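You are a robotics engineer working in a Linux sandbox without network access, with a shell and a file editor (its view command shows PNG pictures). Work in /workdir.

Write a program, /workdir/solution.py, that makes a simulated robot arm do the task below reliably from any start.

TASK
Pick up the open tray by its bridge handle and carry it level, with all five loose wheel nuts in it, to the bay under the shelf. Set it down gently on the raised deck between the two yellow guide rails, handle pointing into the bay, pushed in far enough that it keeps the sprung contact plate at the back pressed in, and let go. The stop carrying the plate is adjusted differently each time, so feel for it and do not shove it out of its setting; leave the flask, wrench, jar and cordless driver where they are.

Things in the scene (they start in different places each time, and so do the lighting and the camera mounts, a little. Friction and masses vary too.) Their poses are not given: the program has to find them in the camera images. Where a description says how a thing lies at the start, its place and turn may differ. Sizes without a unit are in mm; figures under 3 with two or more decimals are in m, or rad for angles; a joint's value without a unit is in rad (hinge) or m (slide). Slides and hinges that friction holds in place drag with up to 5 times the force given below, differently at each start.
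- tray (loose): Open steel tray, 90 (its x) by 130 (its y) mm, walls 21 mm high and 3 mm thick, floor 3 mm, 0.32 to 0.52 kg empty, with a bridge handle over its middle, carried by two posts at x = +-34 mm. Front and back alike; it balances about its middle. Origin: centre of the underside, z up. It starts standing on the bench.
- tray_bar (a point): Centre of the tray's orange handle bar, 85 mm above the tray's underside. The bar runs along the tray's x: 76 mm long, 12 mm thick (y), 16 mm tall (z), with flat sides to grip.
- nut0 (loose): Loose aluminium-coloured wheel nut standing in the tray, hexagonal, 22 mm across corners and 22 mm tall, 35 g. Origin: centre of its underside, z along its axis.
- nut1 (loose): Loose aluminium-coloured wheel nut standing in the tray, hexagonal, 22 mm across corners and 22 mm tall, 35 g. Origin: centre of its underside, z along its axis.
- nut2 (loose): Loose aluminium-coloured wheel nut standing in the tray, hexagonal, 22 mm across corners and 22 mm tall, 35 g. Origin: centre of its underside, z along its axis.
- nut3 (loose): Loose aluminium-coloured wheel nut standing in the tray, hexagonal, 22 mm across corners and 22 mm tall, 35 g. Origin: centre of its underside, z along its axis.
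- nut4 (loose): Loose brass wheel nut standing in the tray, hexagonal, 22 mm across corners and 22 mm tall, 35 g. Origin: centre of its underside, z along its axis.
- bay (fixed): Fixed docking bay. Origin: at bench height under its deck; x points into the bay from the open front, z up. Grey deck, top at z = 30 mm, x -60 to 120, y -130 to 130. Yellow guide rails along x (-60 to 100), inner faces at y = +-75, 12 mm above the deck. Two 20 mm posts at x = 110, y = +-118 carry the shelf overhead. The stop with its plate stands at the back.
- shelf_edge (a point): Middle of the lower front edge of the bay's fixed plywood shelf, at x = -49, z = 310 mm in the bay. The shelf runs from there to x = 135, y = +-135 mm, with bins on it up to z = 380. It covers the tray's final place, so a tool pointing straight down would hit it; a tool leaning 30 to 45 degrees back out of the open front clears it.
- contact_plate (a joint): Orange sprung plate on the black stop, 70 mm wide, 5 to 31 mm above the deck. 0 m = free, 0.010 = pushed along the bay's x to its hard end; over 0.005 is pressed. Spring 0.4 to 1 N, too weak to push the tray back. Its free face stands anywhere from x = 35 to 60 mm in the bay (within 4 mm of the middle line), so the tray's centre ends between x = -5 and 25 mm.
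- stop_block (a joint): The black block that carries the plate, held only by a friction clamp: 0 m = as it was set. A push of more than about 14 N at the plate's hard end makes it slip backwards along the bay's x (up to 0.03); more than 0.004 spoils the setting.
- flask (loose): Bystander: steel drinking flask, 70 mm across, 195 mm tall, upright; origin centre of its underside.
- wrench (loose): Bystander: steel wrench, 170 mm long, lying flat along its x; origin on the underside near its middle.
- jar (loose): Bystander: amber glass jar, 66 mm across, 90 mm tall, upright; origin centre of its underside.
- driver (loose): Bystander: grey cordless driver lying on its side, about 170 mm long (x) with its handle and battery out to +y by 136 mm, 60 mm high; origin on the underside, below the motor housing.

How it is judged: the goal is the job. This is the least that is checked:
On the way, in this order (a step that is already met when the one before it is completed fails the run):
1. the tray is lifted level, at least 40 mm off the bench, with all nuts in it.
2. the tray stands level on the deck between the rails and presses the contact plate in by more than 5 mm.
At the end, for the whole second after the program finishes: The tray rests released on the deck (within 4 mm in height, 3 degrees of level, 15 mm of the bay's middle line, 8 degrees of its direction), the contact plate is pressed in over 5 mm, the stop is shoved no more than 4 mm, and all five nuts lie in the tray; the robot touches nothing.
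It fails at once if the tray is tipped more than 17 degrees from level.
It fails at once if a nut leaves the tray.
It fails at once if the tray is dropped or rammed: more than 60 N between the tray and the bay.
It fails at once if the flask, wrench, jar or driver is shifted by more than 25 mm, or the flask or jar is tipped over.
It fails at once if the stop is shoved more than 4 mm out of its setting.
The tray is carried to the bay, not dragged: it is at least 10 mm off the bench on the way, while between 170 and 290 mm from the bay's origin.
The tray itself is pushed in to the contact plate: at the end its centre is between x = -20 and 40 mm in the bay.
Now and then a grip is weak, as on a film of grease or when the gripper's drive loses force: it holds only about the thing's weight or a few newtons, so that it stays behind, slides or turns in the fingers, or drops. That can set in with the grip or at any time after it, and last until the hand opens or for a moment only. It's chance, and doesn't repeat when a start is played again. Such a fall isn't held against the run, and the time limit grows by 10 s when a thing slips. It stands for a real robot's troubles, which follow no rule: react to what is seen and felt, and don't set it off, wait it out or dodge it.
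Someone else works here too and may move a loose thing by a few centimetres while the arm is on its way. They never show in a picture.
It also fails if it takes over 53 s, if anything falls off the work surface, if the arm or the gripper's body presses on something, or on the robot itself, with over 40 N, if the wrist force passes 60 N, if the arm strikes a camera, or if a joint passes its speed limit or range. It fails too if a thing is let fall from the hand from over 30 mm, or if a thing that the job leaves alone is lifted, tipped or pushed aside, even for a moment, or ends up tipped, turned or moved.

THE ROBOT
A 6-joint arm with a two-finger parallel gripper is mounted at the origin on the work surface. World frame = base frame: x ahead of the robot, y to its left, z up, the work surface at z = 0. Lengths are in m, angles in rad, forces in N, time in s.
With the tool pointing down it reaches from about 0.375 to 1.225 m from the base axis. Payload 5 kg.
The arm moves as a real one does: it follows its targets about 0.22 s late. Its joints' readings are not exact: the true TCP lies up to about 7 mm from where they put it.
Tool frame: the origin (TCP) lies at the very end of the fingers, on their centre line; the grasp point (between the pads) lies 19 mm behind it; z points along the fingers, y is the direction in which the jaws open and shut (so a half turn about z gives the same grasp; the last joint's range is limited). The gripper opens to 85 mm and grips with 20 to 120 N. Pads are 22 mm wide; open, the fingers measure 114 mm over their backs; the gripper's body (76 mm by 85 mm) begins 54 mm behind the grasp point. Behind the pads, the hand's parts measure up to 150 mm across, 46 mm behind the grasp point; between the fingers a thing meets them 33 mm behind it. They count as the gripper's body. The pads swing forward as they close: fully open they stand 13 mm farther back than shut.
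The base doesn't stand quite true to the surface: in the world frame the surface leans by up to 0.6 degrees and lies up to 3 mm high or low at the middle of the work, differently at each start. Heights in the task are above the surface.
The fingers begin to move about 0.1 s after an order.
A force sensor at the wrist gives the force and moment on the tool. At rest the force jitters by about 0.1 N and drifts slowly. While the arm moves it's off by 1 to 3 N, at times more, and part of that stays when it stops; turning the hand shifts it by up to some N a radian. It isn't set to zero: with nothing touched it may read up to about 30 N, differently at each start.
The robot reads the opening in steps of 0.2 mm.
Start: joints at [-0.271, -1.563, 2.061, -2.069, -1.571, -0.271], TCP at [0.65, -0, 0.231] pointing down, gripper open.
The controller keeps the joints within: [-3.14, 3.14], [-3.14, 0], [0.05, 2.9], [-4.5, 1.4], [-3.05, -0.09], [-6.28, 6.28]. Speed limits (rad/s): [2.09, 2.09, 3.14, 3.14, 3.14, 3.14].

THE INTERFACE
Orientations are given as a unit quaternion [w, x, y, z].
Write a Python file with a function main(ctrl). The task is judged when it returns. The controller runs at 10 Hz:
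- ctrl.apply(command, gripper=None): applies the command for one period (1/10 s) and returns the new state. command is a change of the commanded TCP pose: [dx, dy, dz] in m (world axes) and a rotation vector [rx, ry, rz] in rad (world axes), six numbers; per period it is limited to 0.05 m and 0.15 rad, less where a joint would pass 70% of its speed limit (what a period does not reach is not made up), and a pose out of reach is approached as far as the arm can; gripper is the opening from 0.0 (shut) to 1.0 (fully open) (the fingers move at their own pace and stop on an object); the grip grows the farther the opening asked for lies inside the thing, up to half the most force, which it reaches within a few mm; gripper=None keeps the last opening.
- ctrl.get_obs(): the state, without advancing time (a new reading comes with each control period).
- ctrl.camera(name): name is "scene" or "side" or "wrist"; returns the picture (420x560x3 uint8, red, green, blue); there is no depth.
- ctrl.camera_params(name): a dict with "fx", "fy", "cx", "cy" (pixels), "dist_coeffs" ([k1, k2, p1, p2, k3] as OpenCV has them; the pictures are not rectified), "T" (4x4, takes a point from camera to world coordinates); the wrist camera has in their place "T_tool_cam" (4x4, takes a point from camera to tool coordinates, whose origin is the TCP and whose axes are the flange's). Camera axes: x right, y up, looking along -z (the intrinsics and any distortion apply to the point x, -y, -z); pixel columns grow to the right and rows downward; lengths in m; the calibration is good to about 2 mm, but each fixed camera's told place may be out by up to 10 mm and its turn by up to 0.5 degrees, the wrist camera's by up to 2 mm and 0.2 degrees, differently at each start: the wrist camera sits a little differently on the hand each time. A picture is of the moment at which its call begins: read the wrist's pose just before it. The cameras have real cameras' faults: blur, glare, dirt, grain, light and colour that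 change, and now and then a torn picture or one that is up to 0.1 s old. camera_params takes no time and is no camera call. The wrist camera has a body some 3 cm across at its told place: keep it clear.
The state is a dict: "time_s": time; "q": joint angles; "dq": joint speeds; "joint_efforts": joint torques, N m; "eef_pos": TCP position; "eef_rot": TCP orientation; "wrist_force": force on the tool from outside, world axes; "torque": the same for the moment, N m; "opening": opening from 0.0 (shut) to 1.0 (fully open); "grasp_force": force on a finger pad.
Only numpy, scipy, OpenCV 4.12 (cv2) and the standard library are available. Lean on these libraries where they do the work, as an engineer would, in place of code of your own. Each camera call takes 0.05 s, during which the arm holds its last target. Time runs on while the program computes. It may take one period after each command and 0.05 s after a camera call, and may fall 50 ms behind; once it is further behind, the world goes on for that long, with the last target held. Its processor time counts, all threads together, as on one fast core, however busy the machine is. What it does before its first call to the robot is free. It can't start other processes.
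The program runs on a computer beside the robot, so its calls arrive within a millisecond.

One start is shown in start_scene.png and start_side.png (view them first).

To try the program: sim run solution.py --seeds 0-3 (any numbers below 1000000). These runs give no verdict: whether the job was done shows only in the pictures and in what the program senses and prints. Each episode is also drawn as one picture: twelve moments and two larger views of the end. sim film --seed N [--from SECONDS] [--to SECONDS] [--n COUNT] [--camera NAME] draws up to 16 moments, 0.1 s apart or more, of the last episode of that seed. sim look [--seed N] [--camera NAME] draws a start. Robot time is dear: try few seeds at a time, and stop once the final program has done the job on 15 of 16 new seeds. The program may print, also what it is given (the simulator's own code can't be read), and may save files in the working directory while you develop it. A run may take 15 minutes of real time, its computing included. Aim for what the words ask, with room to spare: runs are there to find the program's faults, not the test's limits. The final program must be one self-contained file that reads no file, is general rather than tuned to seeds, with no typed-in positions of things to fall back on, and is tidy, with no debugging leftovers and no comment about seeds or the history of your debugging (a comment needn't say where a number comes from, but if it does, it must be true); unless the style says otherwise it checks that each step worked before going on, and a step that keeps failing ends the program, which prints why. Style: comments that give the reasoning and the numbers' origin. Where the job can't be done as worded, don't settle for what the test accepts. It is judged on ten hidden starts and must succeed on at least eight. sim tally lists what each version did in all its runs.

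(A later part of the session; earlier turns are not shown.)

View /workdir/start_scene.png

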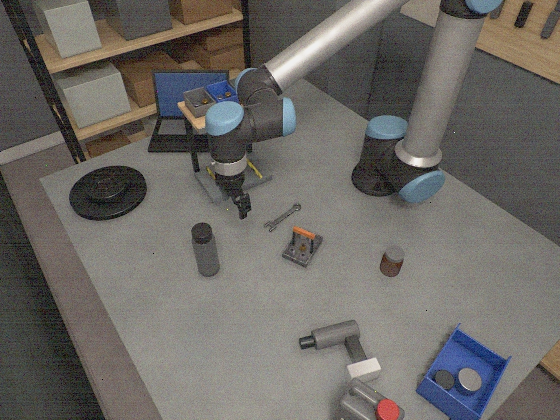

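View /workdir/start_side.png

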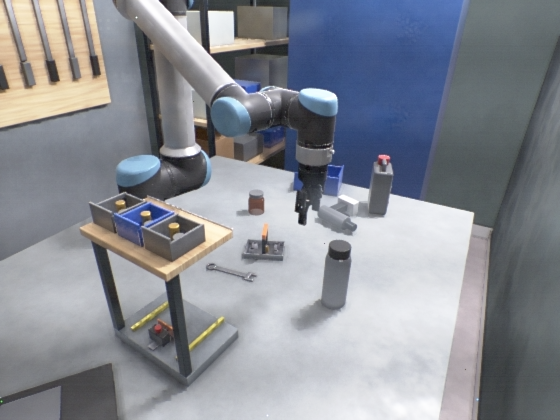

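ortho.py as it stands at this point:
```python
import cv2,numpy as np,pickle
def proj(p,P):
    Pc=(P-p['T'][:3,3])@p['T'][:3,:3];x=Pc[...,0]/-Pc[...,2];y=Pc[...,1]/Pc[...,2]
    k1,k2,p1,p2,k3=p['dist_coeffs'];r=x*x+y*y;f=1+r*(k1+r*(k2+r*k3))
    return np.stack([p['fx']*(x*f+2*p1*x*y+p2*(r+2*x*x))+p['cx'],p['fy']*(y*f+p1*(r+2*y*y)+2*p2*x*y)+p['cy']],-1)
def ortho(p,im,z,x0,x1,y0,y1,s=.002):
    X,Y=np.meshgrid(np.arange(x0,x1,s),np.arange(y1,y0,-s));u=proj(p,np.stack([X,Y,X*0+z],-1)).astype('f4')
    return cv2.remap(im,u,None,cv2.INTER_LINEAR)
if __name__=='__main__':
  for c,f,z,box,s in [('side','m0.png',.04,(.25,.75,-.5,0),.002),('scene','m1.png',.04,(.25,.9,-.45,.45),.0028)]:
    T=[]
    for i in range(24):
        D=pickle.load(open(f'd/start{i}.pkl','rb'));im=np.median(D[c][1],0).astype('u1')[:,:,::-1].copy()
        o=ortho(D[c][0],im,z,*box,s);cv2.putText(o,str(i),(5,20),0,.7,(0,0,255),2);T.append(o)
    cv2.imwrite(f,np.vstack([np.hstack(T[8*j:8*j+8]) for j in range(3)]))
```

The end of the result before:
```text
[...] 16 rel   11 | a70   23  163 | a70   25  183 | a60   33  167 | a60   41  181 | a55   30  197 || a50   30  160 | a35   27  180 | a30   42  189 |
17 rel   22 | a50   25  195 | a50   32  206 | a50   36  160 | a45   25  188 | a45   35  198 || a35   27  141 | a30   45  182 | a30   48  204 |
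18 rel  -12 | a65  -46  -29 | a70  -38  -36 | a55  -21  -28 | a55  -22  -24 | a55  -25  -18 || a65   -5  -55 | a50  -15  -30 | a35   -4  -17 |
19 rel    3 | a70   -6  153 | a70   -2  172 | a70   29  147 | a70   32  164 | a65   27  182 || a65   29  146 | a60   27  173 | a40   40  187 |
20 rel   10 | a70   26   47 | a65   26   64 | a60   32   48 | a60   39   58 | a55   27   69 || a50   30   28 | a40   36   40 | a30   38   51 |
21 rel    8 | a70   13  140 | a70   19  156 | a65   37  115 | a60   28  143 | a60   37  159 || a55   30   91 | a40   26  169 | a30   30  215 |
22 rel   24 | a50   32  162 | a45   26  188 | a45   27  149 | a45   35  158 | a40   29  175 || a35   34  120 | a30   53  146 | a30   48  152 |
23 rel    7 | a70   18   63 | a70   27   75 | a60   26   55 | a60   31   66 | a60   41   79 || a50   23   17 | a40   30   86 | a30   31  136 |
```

```bash
cd /workdir; cat > solution.py <<'E'
"""Carry the tray of wheel nuts to the bay and push it home against the contact plate.

The forearm's end stands some 200 mm to the side of the wrist.  With the bay turned across the
arm it reaches the shelf long before the tool does, so the hand cannot always hold the handle all
the way in.  The job is therefore done in two moves: the tray is set down on the front of the deck,
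between the rails, and is then slid home with the fingertips until the plate's hard end is felt.
A sphere model of the arm chooses every lean and path so as to clear the shelf and the flask.

Lengths are in m, angles in rad, forces in N.  A hand pose is (x, y, z, heading, lean, spin): the
TCP, the direction in which the fingers point over the bench, their angle from the vertical, and
the turn about the fingers (0 = jaws level, camera on top).
"""
import itertools

import cv2
import numpy as np
from scipy.optimize import least_squares
from scipy.spatial.transform import Rotation

cv2.setNumThreads(1)
DEG = np.pi / 180
UP = np.array([0.0, 0.0, 1.0])
PERIOD = 0.1

# Sizes from the task, as (lower, upper) corners of boxes in the thing's own frame.  The rails'
# width and the plate's thickness are not given; they were measured in wrist pictures.
BAR_HEIGHT = 0.085
DECK_HEIGHT = 0.030
TRAY_HALF_LENGTH = 0.045
PLATE_TRAVEL = 0.010
BAR = ((-0.038, -0.006, 0.077), (0.038, 0.006, 0.093))
HANDLE = ((-0.038, -0.006, 0.0), (0.038, 0.006, 0.093))
PAN = ((-0.045, -0.065, 0.0), (0.045, 0.065, 0.025))
RAILS = (((-0.060, 0.075, 0.030), (0.100, 0.083, 0.042)),
         ((-0.060, -0.083, 0.030), (0.100, -0.075, 0.042)))
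PLATE = ((0.0, -0.035, 0.035), (0.004, 0.035, 0.061))
SHELF = ((-0.049, -0.135, 0.310), (0.135, 0.135, 0.380))
FLASK_RADIUS, FLASK_HEIGHT = 0.035, 0.195
CLUTTER_HEIGHT = 0.090      # the jar: the tallest of the things that are not looked for

# Hue and its spread in degrees, as the cameras see the paint.
ORANGE, YELLOW = (22, 11), (52, 13)

# Link lengths of a UR10e, which reproduce the given start pose; TOOL is from wrist to TCP.
SHOULDER, UPPER_ARM, FOREARM, WRIST_1, WRIST_2, TOOL = 0.1807, 0.6127, 0.57155, 0.17415, 0.11985, 0.289
# The controller cuts a command short at 70 % of the speed limits, so plan for less than that.
JOINT_SPEEDS = 0.55 * np.array([2.09, 2.09, 3.14, 3.14, 3.14, 3.14])
AMPLE_GAP = 0.025           # clearance beyond which a pose or path is no better
LEAST_GAP = 0.002           # clearance below which the arm is not sent
CARRY_HEIGHT = 0.054        # tray's underside: 12 mm over the rails, and no far fall if it slips


class StepFailed(Exception):
    """A step did not work and cannot be put right."""


class GripLost(Exception):
    """The tray slid in the fingers or left them."""


# ---------------------------------------------------------------- geometry

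def rot_z(angle):
    c, s = np.cos(angle), np.sin(angle)
    return np.array([[c, -s, 0], [s, c, 0], [0, 0, 1]])


def to_world(frame, points):
    """A frame is (x, y, z, yaw) of a level thing."""
    return np.asarray(points) @ rot_z(frame[3]).T + frame[:3]


def to_local(frame, points):
    return (np.asarray(points) - frame[:3]) @ rot_z(frame[3])


def nearest_turn(yaw, wanted):
    """Of a thing's two like directions, the one nearer to `wanted`."""
    return wanted + (yaw - wanted + np.pi / 2) % np.pi - np.pi / 2


def unit(v):
    return v / np.linalg.norm(v, axis=-1, keepdims=True)


def hand_rotation(pose):
    return Rotation.from_euler("ZYZ", pose[..., 3:] * [1, -1, 1] + [0, np.pi, np.pi])


def shifted(pose, offset):
    return pose + np.r_[offset, 0, 0, 0]


def backed_off(pose, distance, slope):
    """The pose drawn back along a line that leans `slope` from the vertical."""
    return shifted(pose, distance * rot_z(pose[3]) @ [-np.sin(slope), 0, np.cos(slope)])


def grip_pose(tray, lean):
    """The pads on the bar's middle, as deep as leaves 6 mm between the bar's rear corner and
    the knuckles (52 mm behind the TCP)."""
    depth = 0.046 - BAR[1][0] * np.sin(lean) - 0.008 * np.cos(lean)
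    tip = [depth * np.sin(lean), 0, BAR_HEIGHT - depth * np.cos(lean)]
    return np.r_[to_world(tray, tip), tray[3], lean, 0]


def sight_pose(grip, distance):
    """Backed off along the wrist camera's ray to the pads (26 degrees off the tool's axis), so that
    the bar keeps its place between the fingers in the picture."""
    return backed_off(grip, distance, grip[4] - 26 * DEG)


def box_gap(points, box):
    d = np.maximum(box[0] - points, points - box[1])
    return np.linalg.norm(np.maximum(d, 0), axis=-1) + np.minimum(d.max(-1), 0)


class Posture:
    """The arm's links for a row of hand poses.  The joint ranges leave only one solution."""

    def __init__(self, poses):
        self.tip = poses[:, :3]
        self.R = hand_rotation(poses).as_matrix()
        x, z = self.R[..., 0], self.R[..., 2]
        self.wrist_3 = self.tip - TOOL * z
        wx, wy = self.wrist_3[:, 0], self.wrist_3[:, 1]
        base = np.arctan2(wy, wx) - np.arcsin(np.minimum(WRIST_1 / np.hypot(wx, wy), 1))
        self.ahead = np.stack([np.cos(base), np.sin(base), 0 * base], -1)
        self.left = np.cross(UP, self.ahead)
        self.link = unit(np.cross(z, self.left))
        self.wrist_2 = self.wrist_3 - WRIST_2 * self.link
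        self.wrist_1 = self.wrist_2 - WRIST_1 * self.left
        out, up = np.vecdot(self.wrist_1, self.ahead), self.wrist_1[:, 2] - SHOULDER
        bend = np.arccos(np.clip((out**2 + up**2 - UPPER_ARM**2 - FOREARM**2) / (2 * UPPER_ARM * FOREARM), -1, 1))
        lift = np.arctan2(up, out) + np.arctan2(FOREARM * np.sin(bend), UPPER_ARM + FOREARM * np.cos(bend))
        self.elbow = UPPER_ARM * (np.cos(lift)[:, None] * self.ahead + np.sin(lift)[:, None] * UP) + SHOULDER * UP
        pitch = np.arctan2(self.link[:, 2], np.vecdot(self.link, self.ahead))
        self.joints = np.stack([base, -lift, bend, lift - bend - pitch - np.pi / 2,
                                -np.arccos(np.vecdot(z, self.left)),
                                np.arctan2(np.vecdot(np.cross(self.link, x), z), np.vecdot(self.link, x))], -1)

    def arm_spheres(self):
        """Centres and radii for forearm and wrist, sized from the fixed cameras' pictures.  The forearm's
        flat end cap, which comes nearest to the shelf, is a ring of small spheres."""
        turn = np.linspace(0, 2 * np.pi, 12, endpoint=False)[:, None, None]
        tube = self.wrist_1 + 0.039 * self.left
        parts = [(self.wrist_1 - 0.016 * self.left + 0.036 * (np.cos(turn) * self.ahead + np.sin(turn) * UP), 0.012),
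                 (np.linspace(tube, tube + 0.3 * (self.elbow - self.wrist_1), 7), 0.047),
                 (np.linspace(self.wrist_1 + 0.022 * self.left, self.wrist_2, 5), 0.050),
                 (np.linspace(self.wrist_2 - 0.02 * self.link, self.wrist_3, 5), 0.050)]
        return (np.concatenate([centres for centres, _ in parts]),
                np.concatenate([np.full((len(centres), 1), r) for centres, r in parts]))

    def hand_spheres(self):
        """The same for the last link, the gripper's body, its knuckles, the camera and the fingers."""
        parts = np.array([(0, 0, -s, 0.048) for s in np.linspace(0.115, 0.305, 8)]
                         + [(0, y, -0.080, 0.025) for y in (-0.050, 0, 0.050)]
                         + [(0.066, 0.014, -0.143, 0.022), (0, 0, -0.045, 0.025), (0, 0, -0.012, 0.014)])
        return self.tip + np.einsum("nij,kj->kni", self.R, parts[:, :3]), parts[:, 3:]


class Cell:
    """What has been found on the bench, and how far hand poses keep the arm from it."""

    def __init__(self, bay, tray, flask):
        self.bay, self.tray, self.flask = bay, tray, flask
        self.plate_x = None

    def flask_gap(self, points):
        d = np.stack([np.linalg.norm(points[..., :2] - self.flask[:2], axis=-1) - FLASK_RADIUS,
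                      points[..., 2] - FLASK_HEIGHT], -1)
        return np.linalg.norm(np.maximum(d, 0), axis=-1) + np.minimum(d.max(-1), 0)

    def gap(self, poses, carrying=False, round_tray=False):
        """Least clearance for each pose; `round_tray` makes the standing tray an obstacle too."""
        flat = poses.reshape(-1, 6)
        posture = Posture(flat)
        arm, hand = posture.arm_spheres(), posture.hand_spheres()
        gaps = [arm[0][..., 2] - arm[1] - CLUTTER_HEIGHT]
        for centres, radii in (arm, hand):
            gaps += [box_gap(to_local(self.bay, centres), SHELF) - radii, self.flask_gap(centres) - radii]
        if carrying:    # the tray, under the fingers, as a disc through its corners
            gaps.append(np.linalg.norm(flat[None, :, :2] - self.flask[:2], axis=-1) - FLASK_RADIUS - 0.085)
        if round_tray:
            gaps += [box_gap(to_local(self.tray, hand[0]), box) - hand[1] for box in (HANDLE, PAN)]
        return np.concatenate(gaps).min(0).reshape(poses.shape[:-1])

    def route(self, start, goal, **what):
        """The curve from start to goal (a parabola in pose space) that best keeps its distance."""
        rises = (0,) if what.get("carrying") else (0, 0.08)
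        pulls = np.array([np.r_[rot_z(self.bay[3]) @ [back, side, rise], turn, 0, 0]
                          for back in (0, -0.07, -0.15) for side in (0, -0.07, -0.15)
                          for rise in rises for turn in (0, 0.4)])

        def curves(pull, count):
            s = np.linspace(0, 1, count)[:, None]
            return start + s * (goal - start) + 2 * s * (1 - s) * pull[..., None, :]

        ends = self.gap(np.array([start, goal]), **what).min()
        pull = pulls[0]
        if self.gap(curves(pull, 20), **what).min() < min(AMPLE_GAP, ends) - 1e-4:
            want = np.maximum(AMPLE_GAP + 0.01 - self.gap(curves(pulls, 14), **what), 0)
            pull = pulls[np.argmin((want**3).sum(1) + 1e-6 * np.linalg.norm(pulls * [1, 1, 1, 0.2, 0, 0], axis=1))]
        path = curves(pull, 60)
        least = self.gap(path, **what).min()
        if least < min(LEAST_GAP, ends - 0.002):
            raise StepFailed(f"no clear path for the arm (best clearance {least * 1000:.0f} mm)")
        return path

    def best(self, options, penalties, what):
        """Index of the option (a few poses each) with the best clearance less its penalty."""
        gaps = self.gap(np.array(options)).min(1)
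        choice = np.argmax(np.minimum(gaps, AMPLE_GAP) - np.array(penalties))
        if gaps[choice] < LEAST_GAP:
            raise StepFailed(f"the shelf and the flask leave the arm no room to {what} "
                             f"(best clearance {gaps.max() * 1000:.0f} mm)")
        return choice


# ---------------------------------------------------------------- vision

class View:
    """A picture and the camera that took it."""

    def __init__(self, image, params, T):
        self.rgb, self.params, self.R, self.origin = image.astype(np.float32), params, T[:3, :3], T[:3, 3]

    def project(self, points):
        c = (points - self.origin) @ self.R
        depth = np.maximum(-c[..., 2], 1e-3)
        x, y = c[..., 0] / depth, -c[..., 1] / depth
        p = self.params
        k1, k2, p1, p2, k3 = p["dist_coeffs"]
        r = x * x + y * y
        f = 1 + r * (k1 + r * (k2 + r * k3))
        return np.stack([p["fx"] * (x * f + 2 * p1 * x * y + p2 * (r + 2 * x * x)) + p["cx"],
                         p["fy"] * (y * f + p1 * (r + 2 * y * y) + 2 * p2 * x * y) + p["cy"]], -1)

    def sample(self, layer, points):
        return read_pixels(layer, self.project(points))

    def tint(self, colour):
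        """How strongly each pixel has this colour, 0 to 1.  Most of any picture is grey, so its
        median gives the white balance; dark pixels count less, as their hue is mostly grain."""
        grey = np.median(self.rgb[::8, ::8].reshape(-1, 3), axis=0) + 5
        balanced = cv2.GaussianBlur(self.rgb, (0, 0), 0.7) * (grey.mean() / grey)
        hue, saturation, value = cv2.split(cv2.cvtColor(balanced, cv2.COLOR_RGB2HSV))
        off = (hue - colour[0]) / colour[1]
        return saturation * value / (value + 30) * np.exp(-0.5 * np.minimum(off * off, 30))


def read_pixels(layer, uv, outside=0.0):
    return cv2.remap(layer, uv.astype(np.float32), None, cv2.INTER_LINEAR, borderValue=outside)


WORK_AREA = (0.2, 1.0, -0.55, 0.55)     # x and y ranges of the bench in front of the robot
CELL = 0.003                            # about one pixel of the fixed cameras


def plan_grid(area, height, cell=CELL):
    x, y = np.meshgrid(np.arange(area[0], area[1], cell), np.arange(area[2], area[3], cell))
    return np.stack([x, y, np.full_like(x, height)], -1)


def find_strips(plan, grid, length, offsets, width):
    """Best match of parallel strips in a plan view: (score, centre, yaw).  Each strip has negative
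    flanks, so that broad patches of the colour (plywood, the jar) score nothing."""
    reach = int(np.hypot(length / 2, max(offsets) + 3 * width) / CELL) + 1
    x, y = np.meshgrid(*[np.arange(-reach, reach + 1) * CELL] * 2)
    matches = []
    for yaw in np.arange(0, np.pi, 5 * DEG):
        along, across = x * np.cos(yaw) + y * np.sin(yaw), y * np.cos(yaw) - x * np.sin(yaw)
        off = ((across - np.array(offsets)[:, None, None]) / width) ** 2
        kernel = ((1 - off) * np.exp(-off / 2)).sum(0) * np.clip((length / 2 - abs(along)) / CELL + 0.5, 0, 1)
        response = cv2.filter2D(plan, -1, kernel / kernel[kernel > 0].sum(), borderType=cv2.BORDER_CONSTANT)
        _, score, _, (i, j) = cv2.minMaxLoc(response)
        matches.append((score, grid[j, i], yaw))
    return max(matches, key=lambda match: match[0])


def find_bay(views):
    """Rough bay frame from the two yellow rails, or None.  Its open front faces the bench's middle."""
    grid = plan_grid(WORK_AREA, 0.040)
    plan = sum(np.minimum(view.sample(view.tint(YELLOW), grid), 0.3) for view in views)
    score, centre, yaw = find_strips(plan, grid, 0.160, (-0.079, 0.079), 0.009)
    outwards = centre - grid.mean((0, 1))
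    yaw = nearest_turn(yaw, np.arctan2(outwards[1], outwards[0]))
    return np.r_[centre - rot_z(yaw) @ [0.020, 0, 0.040], yaw] if score > 0.06 else None


def find_bar(views, bay, area, height):
    """Rough frame of a tray standing at `height`, or None.  The plate is orange too, so the back
    of the bay is left out."""
    grid = plan_grid(area, height + BAR_HEIGHT + 0.003)
    plan = sum(view.sample(view.tint(ORANGE), grid) for view in views)
    plan[to_local(bay, grid)[..., 0] > 0.025] = 0
    score, centre, yaw = find_strips(plan, grid, 0.076, (0,), 0.011)
    return np.r_[centre[:2], height, nearest_turn(yaw, bay[3])] if score > 0.06 else None


def find_flask(views, bay, area=WORK_AREA):
    """(score, place) of the flask: in each picture a smooth upright body between two edges, under a
    dark cap.  Only the bench in front of the bay is searched, as the arm goes nowhere else."""
    grid = plan_grid(area, 0.0, 0.005)
    heights = np.linspace(0.02, 0.14, 5)
    total = (to_local(bay, grid)[..., 0] < -0.09).astype(float)
    for view in views:
        grey = np.log(cv2.GaussianBlur(view.rgb.mean(2), (0, 0), 0.8) + 15)
        away = unit((grid - view.origin) * [1, 1, 0])
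        across = np.cross(away, UP)

        def shade(side, z, nearer=0.0):
            return view.sample(grey, grid + side * across + z * UP - nearer * away)

        edges = [np.mean([np.minimum(abs(shade(0.041 * s, z) - shade(0.029 * s, z)), 0.2) for z in heights], 0)
                 for s in (-1, 1)]
        body = np.array([[shade(s, z, 0.030) for z in heights] for s in (-0.015, 0, 0.015)])
        rough = abs(np.diff(body, axis=1)).mean((0, 1))
        cap = np.min([shade(s, 0.140, 0.033) - shade(s, 0.183, 0.026) for s in (-0.012, 0, 0.012)], 0)
        score = (np.sqrt(edges[0] * edges[1]) + 0.01) * (np.clip(cap, 0, 0.4) + 0.02) / (1 + (rough / 0.07) ** 2)
        total *= cv2.GaussianBlur(score, (0, 0), 1.5)   # the cameras disagree by up to 10 mm
    _, score, _, (i, j) = cv2.minMaxLoc(total)
    return np.sqrt(score), grid[j, i]


def outline(view, frame, boxes):
    """Points on the boxes' outlines as this view sees them, and their outward normals in the picture."""
    points, normals = [], []
    for box in boxes:
        corners = np.array(list(itertools.product(*zip(*box))))
        uv = view.project(to_world(frame, corners))
        hull = cv2.convexHull(uv.astype(np.float32), returnPoints=False).ravel()
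        for i, j in zip(hull, np.roll(hull, -1)):
            side = uv[j] - uv[i]
            length = np.hypot(*side)
            if length > 7:      # keep 3 pixels off the corners, which blur rounds
                s = np.linspace(3 / length, 1 - 3 / length, int(np.clip(length / 3, 2, 24)))[:, None]
                points.append(corners[i] + s * (corners[j] - corners[i]))
                normals.append(np.tile([side[1] / length, -side[0] / length], (len(s), 1)))
    return np.vstack(points), np.vstack(normals)


def fit_boxes(view, colour, boxes, frame, spread, reaches=(20, 10, 5)):
    """Fit coloured boxes to their outline in a wrist picture, starting from a rough frame that is
    trusted to `spread`.  Returns the frame, or None if too little of the outline was found there."""
    layer = view.tint(colour)
    rough, fitted = frame, np.r_[frame, 0.0]
    for reach in reaches:
        points, normals = outline(view, fitted[:4], boxes)
        uv = view.project(to_world(fitted[:4], points))
        steps = np.arange(-reach - 2, reach + 3)
        profile = read_pixels(layer, uv[:, None] + steps[:, None] * normals[:, None], np.nan)
        fall = np.maximum(np.nan_to_num(profile[:, :-2] - profile[:, 2:]), 0)
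        peak = fall[:, 1:-1].argmax(1)[:, None] + np.arange(3)
        weight = np.take_along_axis(fall, peak, 1) + 1e-6
        found = uv + normals * ((weight * steps[1:-1][peak]).sum(1) / weight.sum(1))[:, None]
        seen = weight[:, 1] > max(0.025, 0.3 * np.median(weight[:, 1]))

        def misfit(p):
            # The fifth unknown is the width in pixels by which blur swells or thins the outline.
            off = np.vecdot(view.project(to_world(p[:4], points[seen])) - found[seen], normals[seen]) + p[4]
            return np.r_[off, (p[:4] - rough) / spread, p[4]]

        result = least_squares(misfit, fitted, loss="soft_l1", f_scale=1.0, x_scale=[1e-3] * 3 + [1e-2, 1],
                               max_nfev=8, ftol=1e-3)
        fitted = result.x
    agreeing = np.sum(abs(result.fun[:-5]) < 2) / len(points)
    return fitted[:4] if agreeing > 0.5 else None


def find_plate(view, bay):
    """x of the plate's free face in the bay, or None."""
    places = np.arange(0.025, 0.070, 0.002)
    face = np.array([[(x, y, z) for y in (-0.02, 0, 0.02) for z in (0.037, 0.048, 0.059)] for x in places])
    x = places[view.sample(view.tint(ORANGE), to_world(bay, face)).mean(1).argmax()]
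    plate = fit_boxes(view, ORANGE, [PLATE], np.r_[to_world(bay, [x, 0, 0]), bay[3]], (0.02, 0.01, 1e-5, 1e-4), (10, 5))
    return None if plate is None else to_local(bay, plate[:3])[0]


# ---------------------------------------------------------------- motion

class Arm:
    """The controller, with the commanded pose kept as a hand pose."""

    def __init__(self, ctrl):
        self.ctrl = ctrl
        self.obs = ctrl.get_obs()
        x = Rotation.from_quat(self.obs["eef_rot"], scalar_first=True).as_matrix()[:, 0]
        self.pose = np.r_[self.obs["eef_pos"], np.arctan2(x[1], x[0]), 0, 0]    # it starts pointing down

    @property
    def force(self):
        return np.array(self.obs["wrist_force"])

    @property
    def opening(self):
        return 0.085 * self.obs["opening"]

    def step(self, pose, opening=None):
        turn = (hand_rotation(pose) * hand_rotation(self.pose).inv()).as_rotvec()
        self.obs = self.ctrl.apply(np.r_[pose[:3] - self.pose[:3], turn], None if opening is None else opening / 0.085)
        self.pose = pose

    def wait(self, periods, opening=None):
        """Hold still; returns the mean force meanwhile."""
        forces = []
        for _ in range(periods):
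            self.step(self.pose, opening)
            forces.append(self.force)
        return np.mean(forces, axis=0)

    def settle(self):
        """Wait until the arm has caught up with its target."""
        for _ in range(10):
            self.wait(1)
            if np.linalg.norm(self.obs["eef_pos"] - self.pose[:3]) < 0.0005 and abs(self.obs["dq"]).max() < 0.02:
                break

    def halt(self):
        """Take back the distance by which the target has run ahead of the arm."""
        self.step(np.r_[self.obs["eef_pos"], self.pose[3:]])

    def follow(self, path, speed, opening=None, watch=None, limit=15.0, ramp=4):
        """Run along a path, easing in and out over `ramp` periods.  `watch` is called after each
        period.  Returns False if a force of `limit` stopped it (the sensor errs by 3 N on the move)."""
        turns = hand_rotation(path)
        joint_steps = abs(np.diff(np.unwrap(Posture(path).joints, axis=0), axis=0))
        times = np.max([np.linalg.norm(np.diff(path[:, :3], axis=0), axis=1) / speed,
                        (turns[1:] * turns[:-1].inv()).magnitude() / min(1.3, 5 * speed),
                        (joint_steps / JOINT_SPEEDS).max(1)], axis=0)
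        clock = np.r_[0, np.cumsum(times + 1e-9)]
        progress = np.cumsum(np.convolve(np.ones(int(clock[-1] / PERIOD) + 1), np.ones(ramp)))
        free = self.force
        for t in progress / progress[-1] * clock[-1]:
            self.step(np.array([np.interp(t, clock, column) for column in path.T]), opening)
            if np.linalg.norm(self.force - free) > limit:
                self.halt()
                return False
            if watch:
                watch()
        return True

    def line(self, goal, speed, **options):
        return self.follow(np.linspace(self.pose, goal, 20), speed, **options)

    def view(self, name, count=3):
        """The median of a few pictures, which removes torn ones and some grain."""
        params = self.ctrl.camera_params(name)
        T = params.get("T")
        if T is None:
            obs, hand = self.ctrl.get_obs(), np.eye(4)
            hand[:3, :3] = Rotation.from_quat(obs["eef_rot"], scalar_first=True).as_matrix()
            hand[:3, 3] = obs["eef_pos"]
            T = hand @ params["T_tool_cam"]
        if count == 1:
            return View(self.ctrl.camera(name), params, np.asarray(T))
        a, b, c = (self.ctrl.camera(name) for _ in range(3))
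        return View(np.maximum(np.minimum(a, b), np.minimum(np.maximum(a, b), c)), params, np.asarray(T))


def unobstructed(arrived, doing):
    if not arrived:
        raise StepFailed(f"the hand met something while {doing}")


def retry(measure, missing):
    """Pictures have passing faults, so look a few times before giving up."""
    for _ in range(3):
        result = measure()
        if result is not None:
            return result
    raise StepFailed(f"could not find {missing}")


class GripWatch:
    """Notices the tray slipping.  The jaws shut once the bar has left them; before that, a bar that
    slides down or tips forward draws its front end back in the wrist picture."""

    def __init__(self, arm, cell):
        self.arm, self.cell, self.ticks = arm, cell, 0
        view = arm.view("wrist")
        along = np.linspace(0.010, 0.060, 101)
        top = np.array([[(x, y, BAR[1][2]) for y in (-0.003, 0, 0.003)] for x in along])
        self.pixels = view.project(to_world(cell.tray, top))
        self.length = self.bar_length(view)

    def bar_length(self, view):
        profile = read_pixels(view.tint(ORANGE), self.pixels).mean(1)
        return 0.0005 * np.sum(profile > max(0.05, 0.5 * np.median(profile[:20])))

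    def slid(self):
        return self.length - self.bar_length(self.arm.view("wrist", 1)) > 0.003

    def held(self):
        if self.arm.opening < 0.007:
            raise GripLost("the tray left the fingers")

    def __call__(self):
        self.held()
        self.ticks += 1
        # Over the deck's edge there is no place to put the tray down, so there it is carried on.
        over_bench = to_local(self.cell.bay, self.arm.pose[:3])[0] < -0.135
        if over_bench and self.ticks % 3 == 0 and self.slid() and self.slid():
            raise GripLost("the tray slid in the fingers")


# ---------------------------------------------------------------- the job

class Job:
    def __init__(self, ctrl):
        self.arm = Arm(ctrl)
        self.cell = retry(self.find_things, "the bay, the tray and the flask")

    def say(self, text):
        print(f"{self.arm.obs['time_s']:5.1f} s  {text}")

    def find_things(self):
        scene, side = self.arm.view("scene"), self.arm.view("side")
        bay = find_bay([scene, side])
        if bay is None:
            return None
        tray = find_bar([scene], bay, WORK_AREA, 0.0)
        score, flask = find_flask([scene, side], bay)
        return Cell(bay, tray, flask) if tray is not None and score > 0.01 else None

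    def travel(self, goal, opening=None, **what):
        path = self.cell.route(self.arm.pose, goal, **what)
        unobstructed(self.arm.follow(path, 0.35, opening), "moving")
        self.arm.settle()

    def face_bay(self, **what):
        """Bring the wrist camera to where it sees both rails from end to end."""
        bay = self.cell.bay
        choices = list(itertools.product((-0.11, -0.13, -0.15), (0, 10 * DEG, 20 * DEG)))
        poses = [[np.r_[to_world(bay, [x, 0, 0.165]), bay[3] + turn, 38 * DEG, 0]] for x, turn in choices]
        choice = self.cell.best(poses, [0.01 * turn - 0.05 * x for x, turn in choices], "look into the bay")
        self.travel(poses[choice][0], 0.085, **what)

    def measure_bay(self):
        """The fixed cameras and the joints each err by several mm.  Measured from the hand, close to
        where it will work, most of that drops out."""
        def measure():
            view = self.arm.view("wrist")
            bay = fit_boxes(view, YELLOW, RAILS, self.cell.bay, (0.02, 0.02, 0.01, 0.1), (36, 20, 8, 4))
            plate_x = None if bay is None else find_plate(view, bay)
            return None if plate_x is None else (bay, plate_x)

        self.face_bay()
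        self.cell.bay, self.cell.plate_x = retry(measure, "the rails and the plate from the wrist")
        self.cell.tray[2] = self.cell.bay[2]
        self.say(f"bay measured, plate at x = {self.cell.plate_x * 1000:.1f} mm")

    def measure_tray(self):
        """Frame of the tray, looked for within 10 cm of where it was last thought to be, or None."""
        x, y, z, _ = self.cell.tray
        view = self.arm.view("wrist")
        rough = find_bar([view], self.cell.bay, (x - 0.1, x + 0.1, y - 0.1, y + 0.1), z)
        return None if rough is None else fit_boxes(view, ORANGE, [BAR], rough, (0.02, 0.02, 0.004, 0.2))

    def tray_in_bay(self):
        return np.r_[to_local(self.cell.bay, self.cell.tray[:3]), self.cell.tray[3] - self.cell.bay[3]]

    def landing_poses(self, lean, x, turn):
        """Hand poses with the tray over the rails, on the deck, and let go of."""
        bay = self.cell.bay
        down = grip_pose(np.r_[to_world(bay, [x, 0, DECK_HEIGHT]), bay[3] + turn], lean)
        over = shifted(down, rot_z(down[3]) @ [-0.020, 0, CARRY_HEIGHT - DECK_HEIGHT])
        return over, down, backed_off(down, 0.065, lean)

    def plan_landing(self):
        """(lean, x, turn) for the tray's first place on the deck.  More lean takes the forearm back from
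        the shelf but brings the hand down towards the flask; setting the tray down nearer the edge
        (its middle at least 18 mm inside) or a little turned (5 mm from the rails at 8 degrees)
        helps with both, and is used only as far as needed."""
        choices = list(itertools.product(np.arange(42, 67, 4) * DEG, (-0.022, -0.032, -0.042), np.arange(0, 9, 2) * DEG))
        options = []
        for lean, x, turn in choices:
            grip = grip_pose(self.cell.tray, lean)
            options.append([grip, sight_pose(grip, 0.08), *self.landing_poses(lean, x, turn)])
        penalties = [0.010 * lean - 0.1 * x + 0.045 * turn for lean, x, turn in choices]
        return choices[self.cell.best(options, penalties, "set the tray down")]

    def grip(self, lean):
        """Close in on the bar, looking again after each move, since someone may shift the tray."""
        arm, cell = self.arm, self.cell
        self.travel(sight_pose(grip_pose(cell.tray, lean), 0.10), 0.085)
        distance = 0.10
        for _ in range(7):
            tray = retry(self.measure_tray, "the handle from the wrist")
            moved = np.linalg.norm(tray[:2] - cell.tray[:2]) + BAR[1][0] * abs(tray[3] - cell.tray[3])
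            cell.tray = tray
            if distance == 0 and moved < 0.004:
                break
            # Go nearer only once the tray is where it was; the open jaws have 36 mm to either side.
            distance = 0.06 if distance == 0.10 or moved > 0.012 else 0
            goal = sight_pose(grip_pose(tray, lean), distance)
            if cell.gap(goal) < LEAST_GAP:
                raise StepFailed("the arm has no room to reach the handle")
            unobstructed(arm.line(goal, 0.15, ramp=3), "reaching for the handle")
            arm.settle()
        else:
            raise StepFailed("the handle's place would not settle")
        arm.wait(8, opening=0.0)
        if not 0.008 < arm.opening < 0.016:
            raise GripLost(f"the jaws shut to {arm.opening * 1000:.0f} mm, not on the 12 mm bar")

    def lower(self, depth):
        """Lower the tray until the wrist feels half the lightest tray's weight taken off it.  The arm is
        stiff and 0.22 s late, so it goes only 5 mm/s.  Returns whether it touched within `depth`."""
        arm = self.arm
        hanging = arm.wait(2)[2]
        for _ in range(int(depth / 0.0005)):
            arm.step(shifted(arm.pose, -0.0005 * UP))
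            if arm.force[2] - hanging > 2.5:
                arm.halt()
                return True
        return False

    def carry(self, lean, x, turn):
        """Lift the gripped tray, take it to the bay and set it down on the deck."""
        arm, cell = self.arm, self.cell
        watch = GripWatch(arm, cell)
        # Where the hand really sits on the handle, along it and upwards; the jaws centre it sideways.
        seat = to_local(cell.tray, arm.pose[:3]) - to_local(cell.tray, grip_pose(cell.tray, lean)[:3])
        over, down, _ = (shifted(pose, rot_z(pose[3]) @ (seat * [1, 0, 1])) for pose in self.landing_poses(lean, x, turn))
        standing = arm.wait(2)[2]
        rise = max(CARRY_HEIGHT - self.tray_in_bay()[2], 0.020)
        unobstructed(arm.line(shifted(arm.pose, rise * UP), 0.10, watch=watch, limit=20), "lifting the tray")
        arm.settle()
        weight = standing - arm.wait(1)[2]
        watch.held()
        if watch.slid() and watch.slid():
            raise GripLost("the tray slid in the fingers")
        self.say(f"tray lifted, {weight:.1f} N")

        path = cell.route(arm.pose, over, carrying=True)
        unobstructed(arm.follow(path, 0.22, watch=watch, ramp=6), "carrying the tray")
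        arm.settle()
        if arm.line(shifted(down, 0.006 * UP), 0.04, watch=watch.held, limit=5, ramp=2):
            arm.settle()
        watch.held()
        if not self.lower(0.014):
            watch.held()
            raise StepFailed("did not feel the deck under the tray")
        self.say(f"tray set down, {(arm.pose[2] - down[2]) * 1000:+.1f} mm from the expected height")

    def let_go(self, lean):
        """Open, draw the fingers back along themselves, and see where the tray stands."""
        arm, cell = self.arm, self.cell
        below = grip_pose(np.r_[0, 0, 0, arm.pose[3]], lean)[:3]
        cell.tray = np.r_[arm.pose[:3] - below, arm.pose[3]]
        on_deck = self.tray_in_bay()[0] > -0.060
        cell.tray[2] = cell.bay[2] + on_deck * DECK_HEIGHT
        arm.wait(4, opening=0.085)
        unobstructed(arm.line(backed_off(arm.pose, 0.065, lean), 0.15, ramp=3), "leaving the handle")
        arm.settle()
        cell.tray = retry(self.measure_tray, "the handle after letting go")

    def seated(self):
        """Whether the tray stands on the deck, between the rails."""
        x, y, z, turn = self.tray_in_bay()
        return x > -0.052 and abs(y) < 0.011 and abs(z - DECK_HEIGHT) < 0.007 and abs(turn) < 11 * DEG

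    def bring_tray(self):
        for _ in range(4):
            lean, x, turn = self.plan_landing()
            self.say(f"lean {lean / DEG:.0f} deg, landing at x = {x * 1000:.0f} mm, turned {turn / DEG:.0f} deg")
            try:
                self.grip(lean)
                self.carry(lean, x, turn)
            except GripLost as trouble:
                self.say(f"{trouble}: taking it anew")
                self.put_down(lean)
            self.let_go(lean)
            if self.seated():
                return
        raise StepFailed("could not get the tray onto the deck")

    def put_down(self, lean):
        """After a slip: if the tray is still in the fingers, stand it on the bench where it is."""
        arm, cell = self.arm, self.cell
        arm.settle()
        if arm.opening > 0.007:
            # It may hang up to 20 mm low, or come to stand on the wrench.
            height = arm.pose[2] - grip_pose(cell.bay, lean)[2]
            if height > 0.025:
                arm.line(shifted(arm.pose, (0.025 - height) * UP), 0.05, limit=4, ramp=2)
            self.lower(0.035)

    def push_pose(self, x, y, lean, turn):
        """Shut fingers with the 22 mm edge of their tips flat against a wall that stands across the bay
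        at x.  An edge, unlike a point, keeps the tray from swinging away as it is pushed."""
        bay = self.cell.bay
        pose = np.array([0, 0, 0, turn, lean, -np.arctan2(np.cos(turn) * np.cos(lean), np.sin(turn))])
        # The tips' corners (7 mm thick each); the lowest passes 5 mm over the deck.
        corners = hand_rotation(pose).apply([(a, b, 0) for a in (-0.011, 0.011) for b in (-0.007, 0.007)])
        edge = corners[np.argsort(corners[:, 0])[2:]].mean(0)
        tip = [x - edge[0], y - edge[1], DECK_HEIGHT + 0.005 - corners[:, 2].min()]
        return np.r_[to_world(bay, tip), bay[3] + turn, pose[4:]]

    def push_home(self):
        """Slide the tray in by its rear wall until the plate's hard end is felt."""
        arm, cell = self.arm, self.cell
        x, y, _, yaw = self.tray_in_bay()
        rear = x - TRAY_HALF_LENGTH
        touch = cell.plate_x - 2 * TRAY_HALF_LENGTH     # the rear wall's place as the front meets the plate
        # Pushing off centre straightens a turned tray sooner; within the edge's half width it stays straight.
        y += np.clip(yaw * 0.07, -0.006, 0.006)
        choices = list(itertools.product(np.arange(38, 55, 4) * DEG, np.arange(0, 46, 5) * DEG))
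        options = [[self.push_pose(wall, y, lean, turn) for wall in (rear - 0.018, rear, touch + PLATE_TRAVEL + 0.004)]
                   for lean, turn in choices]
        slants = [np.tan(lean) * np.sin(turn) for lean, turn in choices]    # of the edge, on a wall 21 mm high
        lean, turn = choices[cell.best(options, [0.02 * s + 0.001 * c[0] for s, c in zip(slants, choices)], "push the tray in")]
        self.say(f"pushing with lean {lean / DEG:.0f} deg, turned {turn / DEG:.0f} deg")

        behind = self.push_pose(rear - 0.018, y, lean, turn)
        self.travel(backed_off(behind, 0.035, lean), 0.0, round_tray=True)
        unobstructed(arm.line(behind, 0.10, limit=8, ramp=2), "reaching behind the tray")
        inwards = rot_z(cell.bay[3])[:, 0]
        arm.settle()
        free = arm.wait(1)
        unobstructed(arm.line(self.push_pose(touch + 0.002, y, lean, turn), 0.025, limit=12, ramp=3), "sliding the tray in")

        # At 3 mm/s the stiff arm overruns by under 1 mm.  The hard end shows as a step of force on top
        # of the deck's friction, long before the 14 N that move the stop.
        drag = []
        for pressed in np.arange(0.0023, PLATE_TRAVEL + 0.006, 0.0003):
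            arm.step(self.push_pose(touch + pressed, y, lean, turn))
            drag.append((free - arm.force) @ inwards)
            if len(drag) > 3 and drag[-1] - np.median(drag[-10:-1]) > 3.0:
                arm.step(shifted(arm.pose, -0.003 * inwards))
                break
        else:
            raise StepFailed("did not feel the plate's hard end where it should be")
        self.say(f"hard end felt {pressed * 1000:.1f} mm past the plate's face, sliding {np.median(drag):.1f} N, last {drag[-1]:.1f} N")
        cell.tray = np.r_[to_world(cell.bay, [touch + PLATE_TRAVEL + TRAY_HALF_LENGTH, y, DECK_HEIGHT]), cell.bay[3]]
        unobstructed(arm.line(backed_off(arm.pose, 0.05, lean), 0.12, ramp=2), "leaving the tray")

    def plate_pressed(self):
        """How far in the plate is, judged from where the wrist camera sees the tray."""
        self.face_bay(round_tray=True)
        self.cell.tray = retry(lambda: fit_boxes(self.arm.view("wrist"), ORANGE, [BAR], self.cell.tray,
                                                 (0.02, 0.02, 0.0003, 0.2)), "the handle in the bay")
        return self.tray_in_bay()[0] + TRAY_HALF_LENGTH - self.cell.plate_x

    def run(self):
        self.measure_bay()
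        self.bring_tray()
        for _ in range(2):
            self.push_home()
            pressed = self.plate_pressed()
            _, y, _, turn = self.tray_in_bay()
            self.say(f"plate pressed {pressed * 1000:.1f} mm, tray {y * 1000:+.1f} mm and {turn / DEG:+.1f} deg off the middle")
            if pressed > 0.0065 and self.seated() and abs(turn) < 6 * DEG:
                return
        raise StepFailed("the tray does not stand square against the pressed plate")


def main(ctrl):
    try:
        Job(ctrl).run()
        print("done: the tray is docked")
    except StepFailed as reason:
        print(f"stopped: {reason}")
E
cat > tail.py <<'E'

# ---- development logging
import pickle, time, traceback
_main = main
class _Log:
    def __init__(s, c): s.c=c; s.steps=[]; s.pics=[]; s.fits=[]; s.name='d/r%d.pkl'%int(abs(c.get_obs()['wrist_force'][0])*1e5)
    def __getattr__(s,n): return getattr(s.c,n)
    def apply(s,cmd,g=None):
        o=s.c.apply(cmd,g); s.steps.append((np.array(cmd),g,o)); return o
_fit=fit_boxes
def main(ctrl):
    global fit_boxes
    L=_Log(ctrl); print(L.name); np.set_printoptions(precision=4,suppress=True)
    def fit(view,colour,boxes,frame,spread,*a):
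        r=_fit(view,colour,boxes,frame,spread,*a)
        L.fits.append((ctrl.get_obs()['time_s'],len(L.pics)-1,colour,boxes,np.array(frame),spread,a,r)); return r
    fit_boxes=fit
    v0=Arm.view
    def view(s,name,count=3):
        t=ctrl.get_obs()['time_s'];v=v0(s,name,count);T=np.eye(4);T[:3,:3]=v.R;T[:3,3]=v.origin
        L.pics.append((t,name,count,v.rgb.astype('u1'),v.params,T));return v
    Arm.view=view
    b0=Cell.best
    def best(s,o,p,w):
        L.cell=dict(s.__dict__);c=b0(s,o,p,w);print('      gap',w,(s.gap(np.array(o[c]))*1000).round());return c
    Cell.best=best
    try: _main(L)
    except Exception: traceback.print_exc(file=__import__('sys').stdout)
    finally: pickle.dump((L.steps,L.pics,L.fits,L.__dict__.get('cell')),open(L.name,'wb'))
E
cat > dev.sh <<'E'
#!/bin/bash
cat ${2:-solution.py} tail.py > dev.py
sim run dev.py --seeds $1 > last.txt
awk '/^seed [0-9]+:/{s=$2; sub(":","",s)} /d\/r[0-9]+.pkl/{print "mv",$1,"d/run"s".pkl"}' last.txt | sh 2>/dev/null
grep -v "pkl\|printed:" last.txt | sed 's/(forces smoothed[^)]*)//'
E
chmod +x dev.sh
cat > off1.py <<'E'
from solution import *
import pickle,time
np.set_printoptions(precision=3,suppress=True,linewidth=200)
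print(Posture(np.array([[.65,0,.2313,0,0,0]])).joints)
class A: pass
for i in range(24):
    D=pickle.load(open(f'd/start{i}.pkl','rb'));t0=time.process_time()
    V=[View(np.median(D[c][1],0),D[c][0],D[c][0]['T']) for c in ('scene','side')]
    bay=find_bay(V);tray=find_bar(V[:1],bay,WORK_AREA,0);s,fl=find_flask(V,bay);t1=time.process_time()
    j=Job.__new__(Job);j.cell=c=Cell(bay,tray,fl);c.plate_x=.06
    out=f'{i} {s:.3f} {fl[:2]} '
    pose=[np.array([.65,0,.2313,0,0,0])]
    def travel(goal,opening=None,**w):
        global out
        p=c.route(pose[0],goal,**w);pose[0]=goal;out+=f' [{c.gap(p,**w).min()*1000:.0f} {np.linalg.norm(p[30]-(p[29]+p[30])/2+(p[29]+p[30])/2-(p[0]+p[-1])/2):.2f}]'
    j.travel=travel
    try:
        j.face_bay();l,x,t=j.plan_landing();out+=f' lean {l/DEG:.0f} x {x} t {t/DEG:.0f}'
        g=grip_pose(tray,l);travel(sight_pose(g,.1));pose[0]=shifted(g,.054*UP)
        o,d,b=j.landing_poses(l,x,t);travel(o,carrying=True);out+=str((c.gap(np.array([g,o,d,b]))*1000).round())
    except StepFailed as e: out+=str(e)
    print(out,'%.2f %.2f'%(t1-t0,time.process_time()-t1))
E
OMP_NUM_THREADS=1 python3 off1.py
```

```text
[[-0.271 -1.564  2.062 -2.069 -1.571 -0.271]]
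0 0.039 [0.695 0.05 ]  [27 0.06] lean 62 x -0.042 t 8 [27 0.04] [17 0.00][77. 17.  7.  9.] 0.40 0.03
1 0.021 [0.775 0.085]  [37 0.02] lean 50 x -0.022 t 0 [56 0.00] [32 0.00][123.  32.  30.  52.] 0.39 0.02
2 0.032 [0.745 0.03 ]  [30 0.06] lean 66 x -0.042 t 0 [30 0.00] [34 0.00][59. 38. 22. 40.] 0.39 0.02
3 0.043 [0.785 0.06 ]  [59 0.02] lean 46 x -0.022 t 0 [62 0.00] [26 0.00][137.  26.  25.  45.] 0.39 0.02
4 0.054 [0.765 0.03 ]  [26 0.02] lean 66 x -0.022 t 0 [28 0.01] [37 0.00][59. 37. 34. 31.] 0.39 0.02
5 0.033 [0.77  0.035]  [38 0.02] lean 58 x -0.022 t 0 [39 0.00] [32 0.00][93. 32. 26. 61.] 0.40 0.02
6 0.024 [0.76  0.085]  [25 0.02] lean 58 x -0.032 t 0 [37 0.04] [38 0.03][93. 38. 26. 38.] 0.39 0.03
7 0.034 [ 0.735 -0.01 ]  [26 0.05] lean 58 x -0.022 t 8 [26 0.09] [18 0.00][93. 18. 12. 12.] 0.39 0.03
8 0.029 [ 0.77 -0.01]  [36 0.04]the shelf and the flask leave the arm no room to set the tray down (best clearance -58 mm) 0.41 0.02
9 0.031 [0.76 0.06]  [39 0.04] lean 54 x -0.022 t 0 [52 0.00] [40 0.00][109.  40.  40.  62.] 0.40 0.02
10 0.034 [0.74 0.07]  [32 0.05] lean 62 x -0.042 t 8 [32 0.04] [28 0.03][36. 28. 20. 25.] 0.40 0.03
11 0.032 [0.755 0.015]  [28 0.02] lean 66 x -0.022 t 0 [28 0.01] [37 0.01][59. 37. 35. 67.] 0.39 0.02
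12 0.017 [0.765 0.01 ]  [40 0.02] lean 58 x -0.022 t 0 [40 0.01] [33 0.00][93. 33. 27. 52.] 0.39 0.02
13 0.038 [0.725 0.07 ]  [26 0.05] lean 62 x -0.022 t 6 [26 0.04] [29 0.01][77. 29. 28. 30.] 0.40 0.03
14 0.026 [0.805 0.035]  [75 0.01] lean 46 x -0.022 t 0 [75 0.00] [30 0.00][132.  30.  39.  46.] 0.40 0.02
15 0.036 [0.76 0.04]  [39 0.05] lean 66 x -0.022 t 0 [39 0.00] [33 0.00][59. 33. 27. 63.] 0.39 0.02
16 0.024 [0.8   0.035]  [35 0.05] lean 62 x -0.022 t 0 [36 0.01] [37 0.01][77. 37. 35. 64.] 0.40 0.03
17 0.034 [ 0.74  -0.015]  [54 0.02] lean 50 x -0.022 t 0 [54 0.01] [29 0.01][123.  29.  25.  51.] 0.40 0.02
18 0.033 [0.74  0.075]  [-11 0.11]the shelf and the flask leave the arm no room to set the tray down (best clearance -16 mm) 0.40 0.02
19 0.040 [0.745 0.05 ]  [29 0.05] lean 66 x -0.042 t 0 [29 0.01] [37 0.00][59. 37. 21. 74.] 0.44 0.03
20 0.033 [0.765 0.01 ]  [37 0.05]the shelf and the flask leave the arm no room to set the tray down (best clearance -66 mm) 0.40 0.02
21 0.019 [0.785 0.03 ]  [26 0.02] lean 62 x -0.022 t 0 [32 0.01] [34 0.00][77. 34. 29. 62.] 0.40 0.02
22 0.042 [0.7  0.04]  [42 0.01] lean 46 x -0.022 t 0 [66 0.01] [30 0.01][114.  30.  32.  46.] 0.41 0.02
23 0.039 [0.77  0.055]  [25 0.04] lean 66 x -0.022 t 0 [25 0.01] [35 0.00][59. 35. 29. 25.] 0.44 0.03
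```

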